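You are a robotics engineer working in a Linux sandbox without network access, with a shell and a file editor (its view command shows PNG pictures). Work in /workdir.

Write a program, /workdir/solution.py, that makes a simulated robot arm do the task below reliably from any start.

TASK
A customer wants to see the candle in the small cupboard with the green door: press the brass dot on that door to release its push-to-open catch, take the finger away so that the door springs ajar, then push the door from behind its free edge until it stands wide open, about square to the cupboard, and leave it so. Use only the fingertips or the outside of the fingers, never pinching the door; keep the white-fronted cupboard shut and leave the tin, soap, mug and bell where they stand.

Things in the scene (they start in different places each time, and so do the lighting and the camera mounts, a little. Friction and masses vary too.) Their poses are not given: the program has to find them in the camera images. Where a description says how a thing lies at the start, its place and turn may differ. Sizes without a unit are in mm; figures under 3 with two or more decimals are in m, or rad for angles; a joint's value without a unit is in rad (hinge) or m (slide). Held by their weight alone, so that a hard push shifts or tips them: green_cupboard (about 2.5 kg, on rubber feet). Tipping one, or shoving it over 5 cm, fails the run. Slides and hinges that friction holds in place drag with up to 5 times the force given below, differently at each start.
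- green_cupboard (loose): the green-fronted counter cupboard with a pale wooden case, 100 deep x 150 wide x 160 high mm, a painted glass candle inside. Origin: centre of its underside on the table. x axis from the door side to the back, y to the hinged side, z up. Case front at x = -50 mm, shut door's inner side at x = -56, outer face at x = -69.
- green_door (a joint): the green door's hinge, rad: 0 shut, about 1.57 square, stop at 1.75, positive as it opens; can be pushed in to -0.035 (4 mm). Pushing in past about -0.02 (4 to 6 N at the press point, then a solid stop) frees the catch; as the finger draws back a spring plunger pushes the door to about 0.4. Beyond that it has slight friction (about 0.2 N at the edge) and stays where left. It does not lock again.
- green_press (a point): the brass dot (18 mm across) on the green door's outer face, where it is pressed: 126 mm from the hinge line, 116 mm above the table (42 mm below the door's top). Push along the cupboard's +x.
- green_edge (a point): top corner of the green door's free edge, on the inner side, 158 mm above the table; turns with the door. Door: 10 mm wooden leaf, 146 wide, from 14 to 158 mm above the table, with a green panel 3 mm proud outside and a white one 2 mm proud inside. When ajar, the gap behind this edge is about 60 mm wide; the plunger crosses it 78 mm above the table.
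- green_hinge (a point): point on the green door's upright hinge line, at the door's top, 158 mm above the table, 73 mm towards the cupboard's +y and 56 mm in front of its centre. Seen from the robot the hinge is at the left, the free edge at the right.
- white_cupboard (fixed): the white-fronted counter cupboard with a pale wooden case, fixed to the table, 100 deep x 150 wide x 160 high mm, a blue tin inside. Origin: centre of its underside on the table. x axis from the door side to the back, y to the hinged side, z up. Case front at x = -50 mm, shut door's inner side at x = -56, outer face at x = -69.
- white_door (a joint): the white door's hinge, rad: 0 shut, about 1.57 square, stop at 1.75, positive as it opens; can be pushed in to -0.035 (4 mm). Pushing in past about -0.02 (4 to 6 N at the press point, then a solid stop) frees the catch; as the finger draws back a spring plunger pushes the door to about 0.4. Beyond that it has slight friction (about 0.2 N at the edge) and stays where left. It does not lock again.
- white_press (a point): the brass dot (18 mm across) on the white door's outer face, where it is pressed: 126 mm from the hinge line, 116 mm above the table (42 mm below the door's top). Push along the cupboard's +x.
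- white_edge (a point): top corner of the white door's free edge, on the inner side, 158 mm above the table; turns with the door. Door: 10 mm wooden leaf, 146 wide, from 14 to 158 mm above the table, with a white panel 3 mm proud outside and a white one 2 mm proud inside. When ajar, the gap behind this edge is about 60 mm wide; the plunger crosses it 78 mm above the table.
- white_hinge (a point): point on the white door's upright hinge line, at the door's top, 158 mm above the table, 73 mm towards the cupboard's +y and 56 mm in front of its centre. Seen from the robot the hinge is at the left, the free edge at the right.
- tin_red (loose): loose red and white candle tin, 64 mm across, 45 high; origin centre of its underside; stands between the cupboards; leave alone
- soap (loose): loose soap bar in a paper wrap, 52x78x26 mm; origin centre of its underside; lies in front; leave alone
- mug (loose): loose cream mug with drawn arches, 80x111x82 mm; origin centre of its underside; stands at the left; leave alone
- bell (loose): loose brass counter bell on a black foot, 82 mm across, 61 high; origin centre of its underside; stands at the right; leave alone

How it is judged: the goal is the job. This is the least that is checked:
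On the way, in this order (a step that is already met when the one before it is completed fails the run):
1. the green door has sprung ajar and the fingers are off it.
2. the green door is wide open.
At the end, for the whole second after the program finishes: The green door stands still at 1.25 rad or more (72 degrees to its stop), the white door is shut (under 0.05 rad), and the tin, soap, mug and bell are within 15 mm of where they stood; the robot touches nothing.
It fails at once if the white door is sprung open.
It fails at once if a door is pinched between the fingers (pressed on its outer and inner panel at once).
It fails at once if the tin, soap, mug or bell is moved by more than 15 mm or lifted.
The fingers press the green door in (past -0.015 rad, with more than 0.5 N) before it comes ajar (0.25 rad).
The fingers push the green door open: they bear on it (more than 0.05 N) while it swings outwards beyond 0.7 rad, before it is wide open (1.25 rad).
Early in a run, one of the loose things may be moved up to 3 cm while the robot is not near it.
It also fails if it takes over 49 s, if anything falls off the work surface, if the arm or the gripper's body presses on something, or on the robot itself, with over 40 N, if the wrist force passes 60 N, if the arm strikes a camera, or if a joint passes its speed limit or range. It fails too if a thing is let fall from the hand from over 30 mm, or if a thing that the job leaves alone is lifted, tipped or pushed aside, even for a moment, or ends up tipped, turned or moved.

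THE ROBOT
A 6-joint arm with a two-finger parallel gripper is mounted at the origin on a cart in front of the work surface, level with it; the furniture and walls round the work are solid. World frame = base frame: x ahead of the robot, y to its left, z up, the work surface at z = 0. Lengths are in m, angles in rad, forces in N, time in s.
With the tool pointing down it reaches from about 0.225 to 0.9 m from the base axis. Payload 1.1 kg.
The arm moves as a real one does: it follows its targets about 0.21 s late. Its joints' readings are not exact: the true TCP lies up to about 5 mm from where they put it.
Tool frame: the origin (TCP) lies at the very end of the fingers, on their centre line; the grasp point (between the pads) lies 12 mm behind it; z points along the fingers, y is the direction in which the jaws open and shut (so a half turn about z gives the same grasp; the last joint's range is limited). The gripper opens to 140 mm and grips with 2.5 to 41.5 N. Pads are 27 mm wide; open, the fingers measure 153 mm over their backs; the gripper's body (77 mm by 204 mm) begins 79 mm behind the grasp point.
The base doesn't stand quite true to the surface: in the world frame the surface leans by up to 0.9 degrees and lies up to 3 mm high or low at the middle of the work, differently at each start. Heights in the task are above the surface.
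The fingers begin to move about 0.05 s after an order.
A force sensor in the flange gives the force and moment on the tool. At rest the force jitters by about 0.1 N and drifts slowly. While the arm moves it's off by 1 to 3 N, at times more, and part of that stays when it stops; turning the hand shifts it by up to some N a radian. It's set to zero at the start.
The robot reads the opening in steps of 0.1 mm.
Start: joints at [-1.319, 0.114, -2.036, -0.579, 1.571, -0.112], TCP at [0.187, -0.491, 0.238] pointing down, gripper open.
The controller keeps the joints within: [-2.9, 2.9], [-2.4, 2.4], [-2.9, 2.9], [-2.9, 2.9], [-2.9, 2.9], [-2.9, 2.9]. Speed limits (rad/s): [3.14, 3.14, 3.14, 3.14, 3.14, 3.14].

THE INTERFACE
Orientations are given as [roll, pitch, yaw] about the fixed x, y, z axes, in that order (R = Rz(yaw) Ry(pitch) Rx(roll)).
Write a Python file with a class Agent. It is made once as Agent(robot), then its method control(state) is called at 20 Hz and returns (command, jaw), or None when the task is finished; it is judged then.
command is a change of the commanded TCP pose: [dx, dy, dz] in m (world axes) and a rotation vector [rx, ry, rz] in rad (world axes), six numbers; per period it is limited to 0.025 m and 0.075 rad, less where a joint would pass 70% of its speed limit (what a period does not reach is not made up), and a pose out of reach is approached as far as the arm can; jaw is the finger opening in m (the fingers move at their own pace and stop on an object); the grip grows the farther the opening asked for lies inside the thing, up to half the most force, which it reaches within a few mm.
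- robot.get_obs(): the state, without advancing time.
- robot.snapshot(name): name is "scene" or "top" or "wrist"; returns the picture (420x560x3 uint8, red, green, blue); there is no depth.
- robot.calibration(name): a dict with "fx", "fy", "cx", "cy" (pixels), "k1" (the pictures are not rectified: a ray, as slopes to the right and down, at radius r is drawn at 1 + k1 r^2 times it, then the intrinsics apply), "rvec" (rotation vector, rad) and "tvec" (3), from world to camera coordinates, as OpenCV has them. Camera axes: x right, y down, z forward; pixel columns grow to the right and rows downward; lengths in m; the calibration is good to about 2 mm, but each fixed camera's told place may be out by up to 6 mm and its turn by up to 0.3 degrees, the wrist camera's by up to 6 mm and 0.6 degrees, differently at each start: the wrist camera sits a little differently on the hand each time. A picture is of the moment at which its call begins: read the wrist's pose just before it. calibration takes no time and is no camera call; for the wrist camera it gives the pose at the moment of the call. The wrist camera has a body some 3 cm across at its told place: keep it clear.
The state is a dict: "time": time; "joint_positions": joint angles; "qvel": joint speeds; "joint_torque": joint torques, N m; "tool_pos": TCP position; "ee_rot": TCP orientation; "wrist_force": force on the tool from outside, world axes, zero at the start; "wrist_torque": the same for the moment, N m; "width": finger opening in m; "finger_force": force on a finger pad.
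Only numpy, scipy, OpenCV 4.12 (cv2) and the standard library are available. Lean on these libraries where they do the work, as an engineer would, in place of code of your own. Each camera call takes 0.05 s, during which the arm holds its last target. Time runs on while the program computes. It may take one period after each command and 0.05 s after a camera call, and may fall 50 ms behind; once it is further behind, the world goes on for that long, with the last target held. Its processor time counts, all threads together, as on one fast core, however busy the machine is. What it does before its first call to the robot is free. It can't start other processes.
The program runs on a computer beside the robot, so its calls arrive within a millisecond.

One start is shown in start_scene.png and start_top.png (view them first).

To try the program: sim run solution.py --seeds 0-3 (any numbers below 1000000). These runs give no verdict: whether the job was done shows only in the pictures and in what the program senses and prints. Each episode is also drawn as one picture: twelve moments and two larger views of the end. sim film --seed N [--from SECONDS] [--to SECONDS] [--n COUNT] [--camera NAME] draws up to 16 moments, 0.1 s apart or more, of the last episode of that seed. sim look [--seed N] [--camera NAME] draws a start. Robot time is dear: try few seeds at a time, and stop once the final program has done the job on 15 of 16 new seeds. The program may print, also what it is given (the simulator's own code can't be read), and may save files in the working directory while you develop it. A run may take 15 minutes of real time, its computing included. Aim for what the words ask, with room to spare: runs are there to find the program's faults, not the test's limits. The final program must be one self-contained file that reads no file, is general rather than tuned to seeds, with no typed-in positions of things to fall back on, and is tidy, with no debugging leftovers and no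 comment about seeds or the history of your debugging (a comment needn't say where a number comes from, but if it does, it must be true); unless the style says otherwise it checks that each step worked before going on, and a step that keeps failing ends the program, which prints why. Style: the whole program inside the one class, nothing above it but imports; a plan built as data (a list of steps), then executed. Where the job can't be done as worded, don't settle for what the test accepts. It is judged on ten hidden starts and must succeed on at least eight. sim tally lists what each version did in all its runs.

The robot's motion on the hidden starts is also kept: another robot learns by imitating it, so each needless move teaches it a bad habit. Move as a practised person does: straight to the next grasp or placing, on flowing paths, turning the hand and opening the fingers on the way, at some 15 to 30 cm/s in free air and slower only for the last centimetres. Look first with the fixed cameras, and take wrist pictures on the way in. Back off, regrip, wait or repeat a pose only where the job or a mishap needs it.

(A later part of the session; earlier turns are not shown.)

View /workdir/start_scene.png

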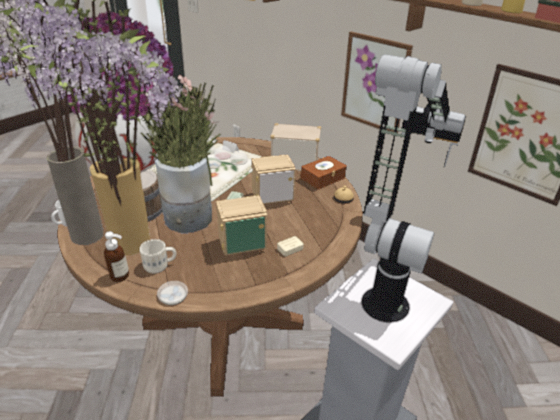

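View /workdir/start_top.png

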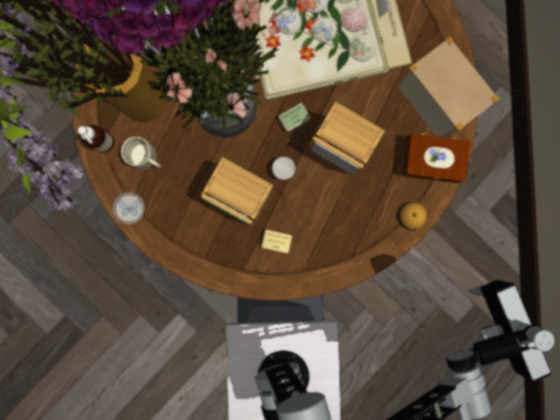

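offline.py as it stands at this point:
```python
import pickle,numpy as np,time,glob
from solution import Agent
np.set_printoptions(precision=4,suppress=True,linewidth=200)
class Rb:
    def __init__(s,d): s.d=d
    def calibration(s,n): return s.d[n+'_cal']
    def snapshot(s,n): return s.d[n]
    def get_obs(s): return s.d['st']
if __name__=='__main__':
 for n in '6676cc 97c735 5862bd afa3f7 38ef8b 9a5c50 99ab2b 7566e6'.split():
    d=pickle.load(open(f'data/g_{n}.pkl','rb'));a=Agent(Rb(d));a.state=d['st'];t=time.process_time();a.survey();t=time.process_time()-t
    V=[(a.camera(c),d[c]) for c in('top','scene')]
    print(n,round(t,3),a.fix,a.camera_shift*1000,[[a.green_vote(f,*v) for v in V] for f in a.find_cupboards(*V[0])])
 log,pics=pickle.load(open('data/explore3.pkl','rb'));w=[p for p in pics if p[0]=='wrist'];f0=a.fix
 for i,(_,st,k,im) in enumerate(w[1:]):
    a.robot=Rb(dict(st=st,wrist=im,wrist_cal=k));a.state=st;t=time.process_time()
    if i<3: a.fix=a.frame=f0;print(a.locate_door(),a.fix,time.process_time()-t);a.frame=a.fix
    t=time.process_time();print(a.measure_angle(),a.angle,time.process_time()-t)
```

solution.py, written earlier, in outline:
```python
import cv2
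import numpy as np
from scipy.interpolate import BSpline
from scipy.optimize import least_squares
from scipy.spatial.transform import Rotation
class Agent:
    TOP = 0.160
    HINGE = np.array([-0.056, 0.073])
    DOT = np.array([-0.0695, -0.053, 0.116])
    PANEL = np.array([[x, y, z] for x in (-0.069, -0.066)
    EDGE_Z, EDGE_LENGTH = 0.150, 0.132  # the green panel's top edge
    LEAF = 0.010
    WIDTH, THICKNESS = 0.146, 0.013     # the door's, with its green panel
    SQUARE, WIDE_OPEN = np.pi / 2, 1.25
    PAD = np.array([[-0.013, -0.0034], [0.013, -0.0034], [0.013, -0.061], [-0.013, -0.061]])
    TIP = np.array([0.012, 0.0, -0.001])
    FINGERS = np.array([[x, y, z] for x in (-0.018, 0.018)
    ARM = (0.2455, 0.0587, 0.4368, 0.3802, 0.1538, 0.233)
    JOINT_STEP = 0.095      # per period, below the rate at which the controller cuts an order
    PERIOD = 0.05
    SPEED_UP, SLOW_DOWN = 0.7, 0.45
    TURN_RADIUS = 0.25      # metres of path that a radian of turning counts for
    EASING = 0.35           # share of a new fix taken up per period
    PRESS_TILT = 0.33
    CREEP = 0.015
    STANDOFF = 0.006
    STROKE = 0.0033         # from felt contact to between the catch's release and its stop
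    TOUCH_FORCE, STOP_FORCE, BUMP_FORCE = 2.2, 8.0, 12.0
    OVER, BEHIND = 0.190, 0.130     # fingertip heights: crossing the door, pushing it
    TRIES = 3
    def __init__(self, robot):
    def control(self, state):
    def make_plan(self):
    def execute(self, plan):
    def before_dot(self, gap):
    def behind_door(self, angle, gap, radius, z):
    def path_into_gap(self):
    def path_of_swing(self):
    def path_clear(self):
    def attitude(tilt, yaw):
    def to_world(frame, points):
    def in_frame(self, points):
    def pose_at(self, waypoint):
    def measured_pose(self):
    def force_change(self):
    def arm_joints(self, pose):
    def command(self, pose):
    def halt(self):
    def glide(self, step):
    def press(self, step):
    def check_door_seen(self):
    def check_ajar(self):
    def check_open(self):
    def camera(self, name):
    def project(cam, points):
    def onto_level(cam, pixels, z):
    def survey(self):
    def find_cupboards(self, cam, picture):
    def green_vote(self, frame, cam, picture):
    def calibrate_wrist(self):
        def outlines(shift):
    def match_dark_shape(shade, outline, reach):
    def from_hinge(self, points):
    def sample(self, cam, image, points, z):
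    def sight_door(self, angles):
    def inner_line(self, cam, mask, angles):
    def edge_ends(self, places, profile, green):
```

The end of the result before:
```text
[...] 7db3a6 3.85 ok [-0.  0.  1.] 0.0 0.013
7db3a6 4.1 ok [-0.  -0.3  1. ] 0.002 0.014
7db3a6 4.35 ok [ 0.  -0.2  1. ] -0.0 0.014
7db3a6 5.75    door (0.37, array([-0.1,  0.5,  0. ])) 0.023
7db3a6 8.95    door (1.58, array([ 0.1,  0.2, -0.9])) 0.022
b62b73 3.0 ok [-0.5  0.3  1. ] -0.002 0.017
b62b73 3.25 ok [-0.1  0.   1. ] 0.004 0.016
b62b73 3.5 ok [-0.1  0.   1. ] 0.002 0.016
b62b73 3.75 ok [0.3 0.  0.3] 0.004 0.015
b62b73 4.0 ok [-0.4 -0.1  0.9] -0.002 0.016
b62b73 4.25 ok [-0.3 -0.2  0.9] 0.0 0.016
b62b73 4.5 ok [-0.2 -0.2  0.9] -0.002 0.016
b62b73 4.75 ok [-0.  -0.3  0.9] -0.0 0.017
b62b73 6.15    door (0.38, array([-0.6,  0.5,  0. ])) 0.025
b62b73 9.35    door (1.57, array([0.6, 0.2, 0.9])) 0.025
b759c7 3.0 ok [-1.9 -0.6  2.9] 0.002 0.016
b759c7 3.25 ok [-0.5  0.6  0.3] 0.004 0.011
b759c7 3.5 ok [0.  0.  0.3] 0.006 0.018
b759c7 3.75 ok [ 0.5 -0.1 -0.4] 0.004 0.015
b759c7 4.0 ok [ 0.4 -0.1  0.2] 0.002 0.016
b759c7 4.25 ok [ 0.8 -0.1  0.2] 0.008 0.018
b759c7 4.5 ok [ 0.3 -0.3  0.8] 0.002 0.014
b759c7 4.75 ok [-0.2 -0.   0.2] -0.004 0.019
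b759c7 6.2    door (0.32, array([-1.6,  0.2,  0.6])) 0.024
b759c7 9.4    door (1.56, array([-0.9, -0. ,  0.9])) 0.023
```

```bash
cd /workdir; cat > stress.py <<'E'
import pickle,numpy as np,glob,cv2
from solution import Agent
from offline import Rb
rng=np.random.default_rng(0);Y,X=np.mgrid[:420,:560];res={}
for f in sorted(glob.glob('data/r_*.pkl')):
    if 'ea09' in f: continue
    log,pics,sh=pickle.load(open(f,'rb'));a=Agent(None);a.camera_shift=sh;a.fix=a.frame=log[-1]['frame']
    W=[p for p in pics if p[0]=='wrist']
    for kind,(nm,st,k,im) in zip(('shut','shut','ajar','open'),W[-4:]):
        A=np.arange(-.15,.15,.004) if kind=='shut' else np.arange(-.1,1.9,.01)
        a.state=st;a.robot=Rb(dict(st=st,wrist=im,wrist_cal=k));ref=a.sight_door(A)
        if not ref: continue
        for al in(.45,.6,.75):
          for _ in range(3):
            u=a.project(a.view[0],a.to_world(a.fix,a.behind_door(ref[0],-.011,rng.uniform(0,.146),.15)[:3]))
            w=al*np.exp(-((X-u[0])**2+(Y-u[1])**2)/2/rng.uniform(20,50)**2)[...,None]
            a.robot.d['wrist']=np.uint8(im*(1-w)+w*np.array([185,140,88]));s=a.sight_door(A)
            o='miss' if not s else 'bad' if np.linalg.norm(s[1]-ref[1])>.005 or abs(s[0]-ref[0])>.03 else 'ok'
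            if o=='bad':print(kind,al,round(s[0]-ref[0],2),((s[1]-ref[1])*1e3).round())
            res[kind,al,o]=res.get((kind,al,o),0)+1
for k in sorted(res):print(k,res[k])
E
python3 stress.py
```

```text
('ajar', 0.45, 'ok') 45
('ajar', 0.6, 'ok') 45
('ajar', 0.75, 'ok') 45
('open', 0.45, 'ok') 45
('open', 0.6, 'miss') 2
('open', 0.6, 'ok') 43
('open', 0.75, 'miss') 1
('open', 0.75, 'ok') 44
('shut', 0.45, 'ok') 87
('shut', 0.6, 'ok') 87
('shut', 0.75, 'ok') 87
```

```bash
cd /workdir; sim run solution.py --seeds 2000,1015 | grep -v -e printed -e drawn; sim run solution.py --seeds 3000-3007 | grep -v -e printed -e drawn; sim tally | tail -1
```

```text
seed 2000: ran (11.2 s)
  peaks (forces smoothed over 0.04 s; joint_speed as a share of its limit): {'wrist_N': 6.07, 'joint_speed': 0.37}
    lift clear: the wrist camera does not see the door
    Done: the green door stands at 1.57 rad.
seed 1015: ran (10.05 s)
  peaks (forces smoothed over 0.04 s; joint_speed as a share of its limit): {'wrist_N': 5.94, 'joint_speed': 0.31}
    Something that is to be left alone stands in the door's swing.
    Not wide open: the green door stands at 0.87 rad.
2 run
seed 3000: ran (9.9 s)
  peaks (forces smoothed over 0.04 s; joint_speed as a share of its limit): {'wrist_N': 5.9, 'joint_speed': 0.33}
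    Done: the green door stands at 1.57 rad.
seed 3001: ran (9.9 s)
  peaks (forces smoothed over 0.04 s; joint_speed as a share of its limit): {'wrist_N': 6.04, 'joint_speed': 0.34}
    Done: the green door stands at 1.57 rad.
seed 3002: ran (10.3 s)
  peaks (forces smoothed over 0.04 s; joint_speed as a share of its limit): {'wrist_N': 6.83, 'joint_speed': 0.31}
    Something that is to be left alone stands in the door's swing.
    Done: the green door stands at 1.44 rad.
seed 3003: ran (10.6 s)
  peaks (forces smoothed over 0.04 s; joint_speed as a share of its limit): {'wrist_N': 6.36, 'joint_speed': 0.32}
    Done: the green door stands at 1.56 rad.
seed 3004: ran (10.75 s)
  peaks (forces smoothed over 0.04 s; joint_speed as a share of its limit): {'wrist_N': 7.23, 'joint_speed': 0.28}
    Done: the green door stands at 1.56 rad.
seed 3005: ran (9.95 s)
  peaks (forces smoothed over 0.04 s; joint_speed as a share of its limit): {'wrist_N': 6.17, 'joint_speed': 0.27}
    Done: the green door stands at 1.57 rad.
seed 3006: ran (10.2 s)
  peaks (forces smoothed over 0.04 s; joint_speed as a share of its limit): {'wrist_N': 6.82, 'joint_speed': 0.36}
    Something that is to be left alone stands in the door's swing.
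    Done: the green door stands at 1.55 rad.
seed 3007: ran (10.45 s)
  peaks (forces smoothed over 0.04 s; joint_speed as a share of its limit): {'wrist_N': 5.95, 'joint_speed': 0.26}
    Done: the green door stands at 1.56 rad.
8 run
version 15, solution.py as it stands: 10 runs, on seeds 1015,2000,3000-3007; peak wrist force 7 N, highest fall 0 mm, largest shift of a thing to be left alone 0 mm
```

```bash
cd /workdir; sim run solution.py --seeds 3008-3015 | grep -v -e printed -e drawn; sim tally | tail -1; python3 - <<'E'
import cv2,numpy as np,glob
A=[];B=[]
for s in range(3000,3016):
    f=cv2.imread(sorted(glob.glob(f'pics/film_*_{s}.png'))[-1]);w=cv2.resize(f[675:,:600],(420,315),interpolation=cv2.INTER_AREA);cv2.putText(w,str(s),(5,305),0,.6,(255,255,255));B.append(w);A.append(f[675+60:675+340,660:1140])
for n,I in(('t.png',A),('m.png',B)):cv2.imwrite(n,np.vstack([np.hstack(I[i:i+4]) for i in range(0,16,4)]))
E
sim film --seed 2000 --from 8.3 --to 9.9 --n 4 --camera wrist
```

View /workdir/m.png

View /workdir/t.png

```text
seed 3008: ran (10.65 s)
  peaks (forces smoothed over 0.04 s; joint_speed as a share of its limit): {'wrist_N': 6.49, 'joint_speed': 0.38}
    Done: the green door stands at 1.57 rad.
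seed 3009: ran (9.75 s)
  peaks (forces smoothed over 0.04 s; joint_speed as a share of its limit): {'wrist_N': 6.58, 'joint_speed': 0.4}
    Done: the green door stands at 1.57 rad.
seed 3010: ran (10.5 s)
  peaks (forces smoothed over 0.04 s; joint_speed as a share of its limit): {'wrist_N': 6.42, 'joint_speed': 0.33}
    Done: the green door stands at 1.57 rad.
seed 3011: ran (10.65 s)
  peaks (forces smoothed over 0.04 s; joint_speed as a share of its limit): {'wrist_N': 6.35, 'joint_speed': 0.43}
    Done: the green door stands at 1.56 rad.
seed 3012: ran (10.35 s)
  peaks (forces smoothed over 0.04 s; joint_speed as a share of its limit): {'wrist_N': 5.95, 'joint_speed': 0.31}
    Done: the green door stands at 1.57 rad.
seed 3013: ran (10.6 s)
  peaks (forces smoothed over 0.04 s; joint_speed as a share of its limit): {'wrist_N': 6.72, 'joint_speed': 0.32}
    Done: the green door stands at 1.58 rad.
seed 3014: ran (10.66 s, 0.06 s of it while the program computed)
  peaks (forces smoothed over 0.04 s; joint_speed as a share of its limit): {'wrist_N': 5.32, 'joint_speed': 0.2}
    Done: the green door stands at 1.57 rad.
seed 3015: ran (10.05 s)
  peaks (forces smoothed over 0.04 s; joint_speed as a share of its limit): {'wrist_N': 6.07, 'joint_speed': 0.29}
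    Done: the green door stands at 1.57 rad.
8 run
version 15, solution.py as it stands: 18 runs, on seeds 1015,2000,3000-3015; peak wrist force 7 N, highest fall 0 mm, largest shift of a thing to be left alone 0 mm
picture: /workdir/pics/part_6_2000.png
```

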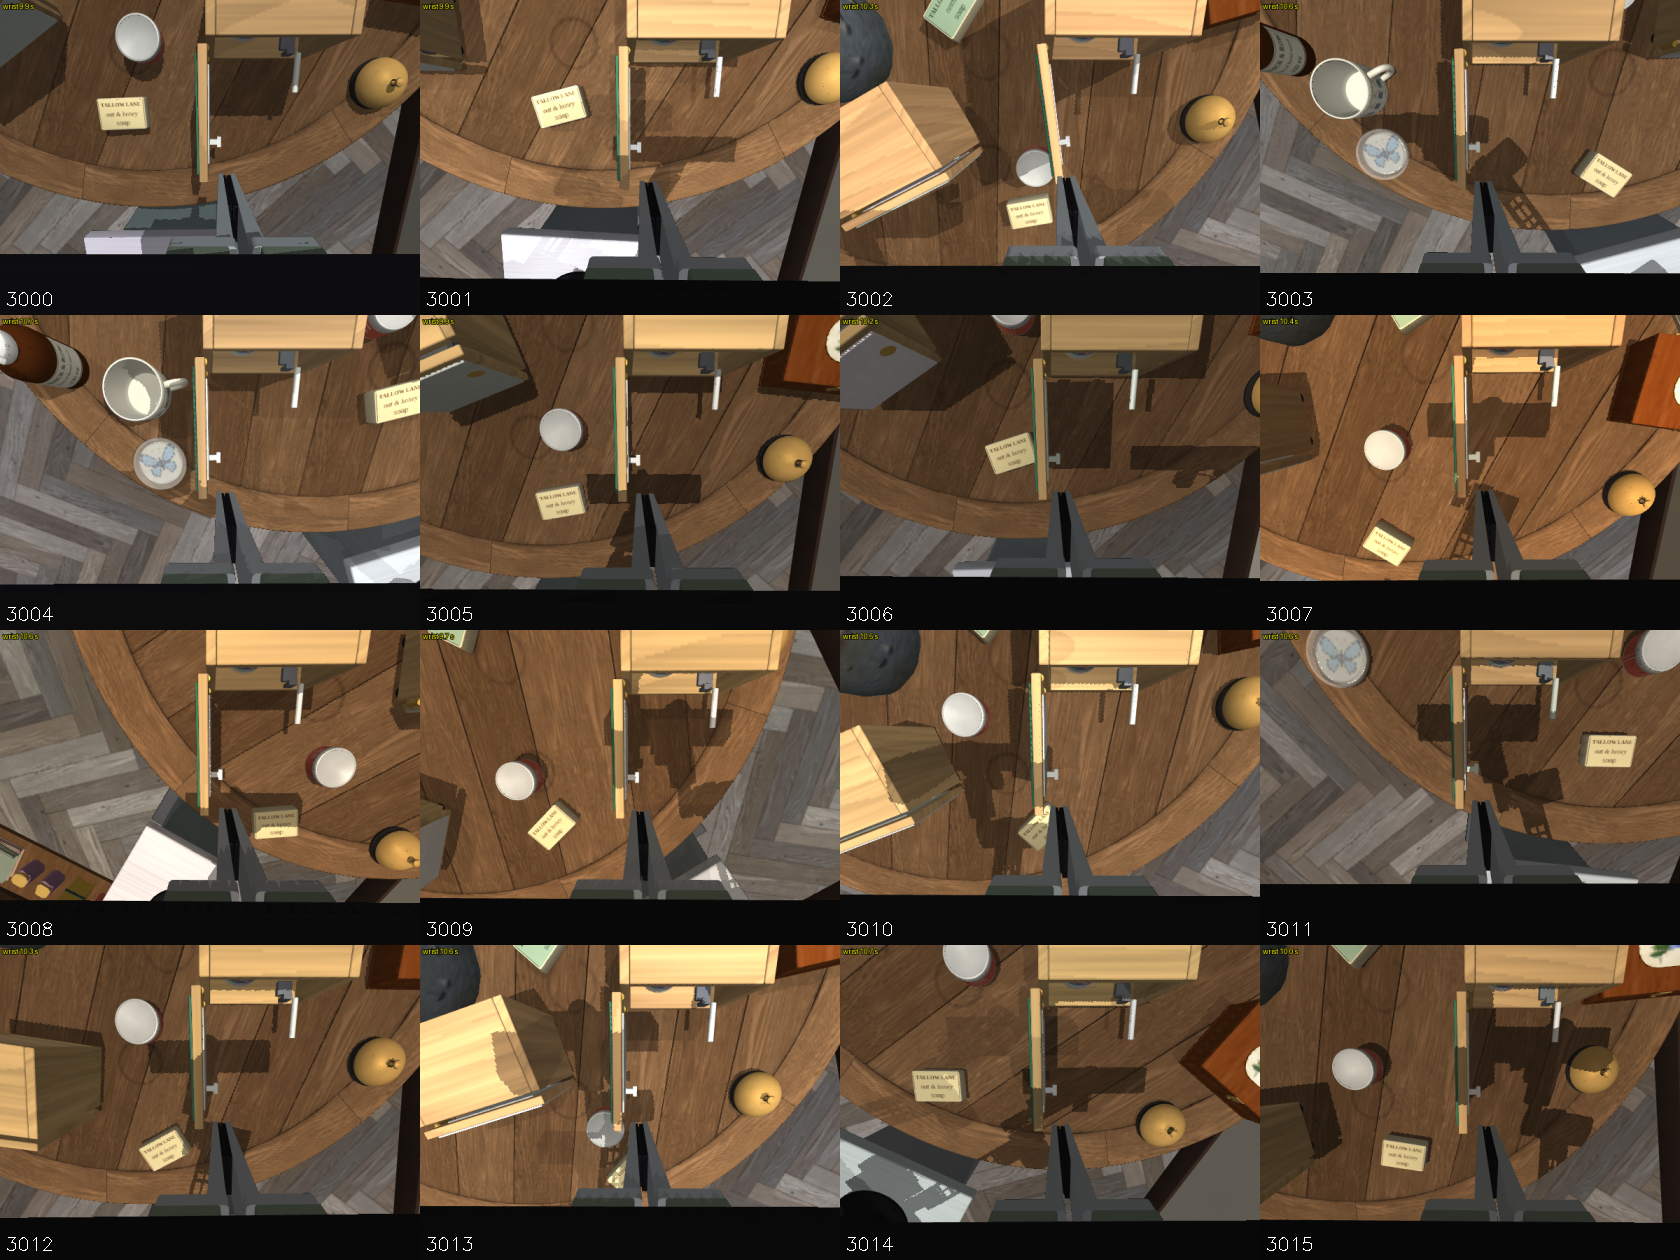

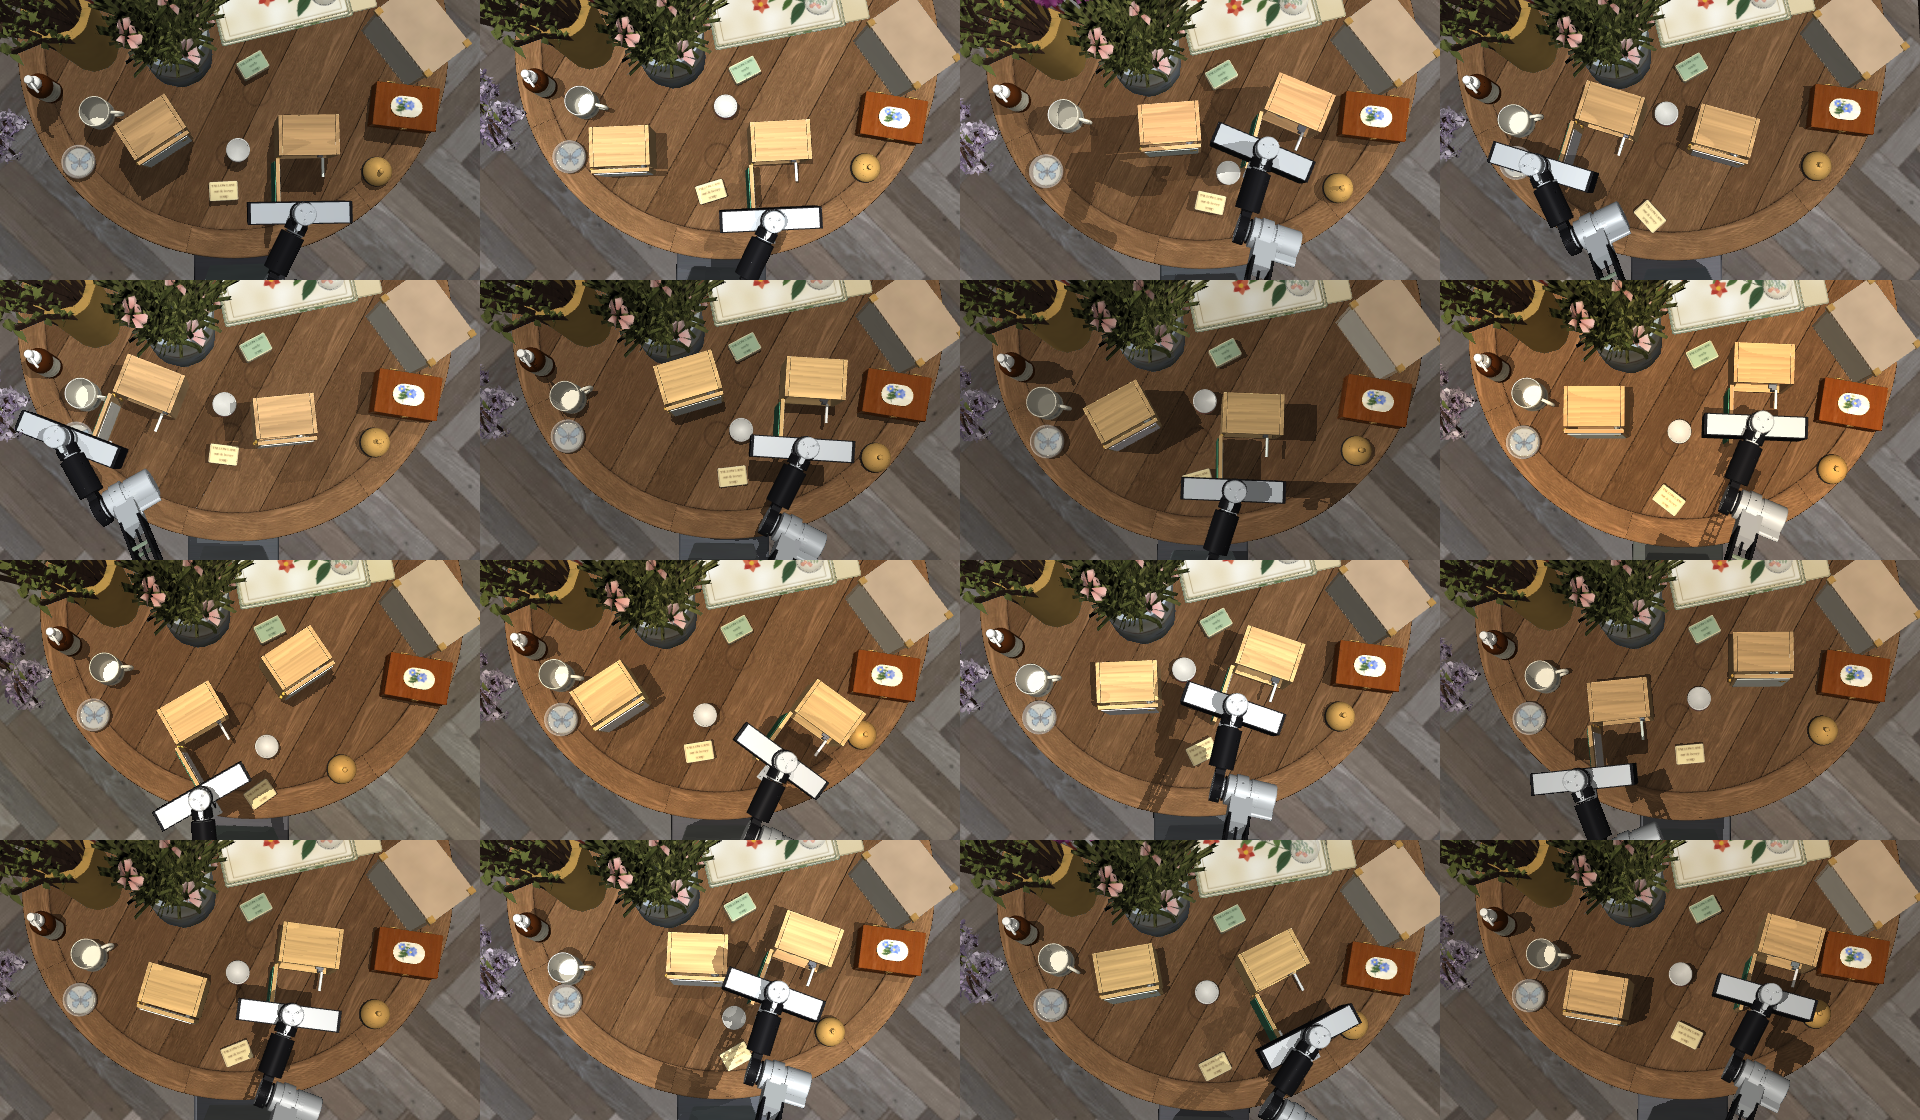

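```bash
cd /workdir; grep -n -i -E "seed|open\(|pickle|debug" solution.py; python3 - <<'E'
import ast,re
s=open('solution.py').read();t=ast.parse(s)
print([type(n).__name__ for n in t.body],len(s.splitlines()))
names={n.name for n in ast.walk(t) if isinstance(n,ast.FunctionDef)}|set(re.findall(r'\b[A-Z_]{3,}\b',s))
print('unused:',[n for n in names if len(re.findall(r'\b'+n+r'\b',s))<2])
E
sim tally | tail -1
```

```text
314:    def check_open(self):
['Import', 'Import', 'ImportFrom', 'ImportFrom', 'ImportFrom', 'ClassDef'] 591
unused: ['RETR_EXTERNAL', 'control', 'TM_CCORR', 'MORPH_CLOSE', '__init__', 'CHAIN_APPROX_NONE']
version 15, solution.py as it stands: 18 runs, on seeds 1015,2000,3000-3015; peak wrist force 7 N, highest fall 0 mm, largest shift of a thing to be left alone 0 mm
```

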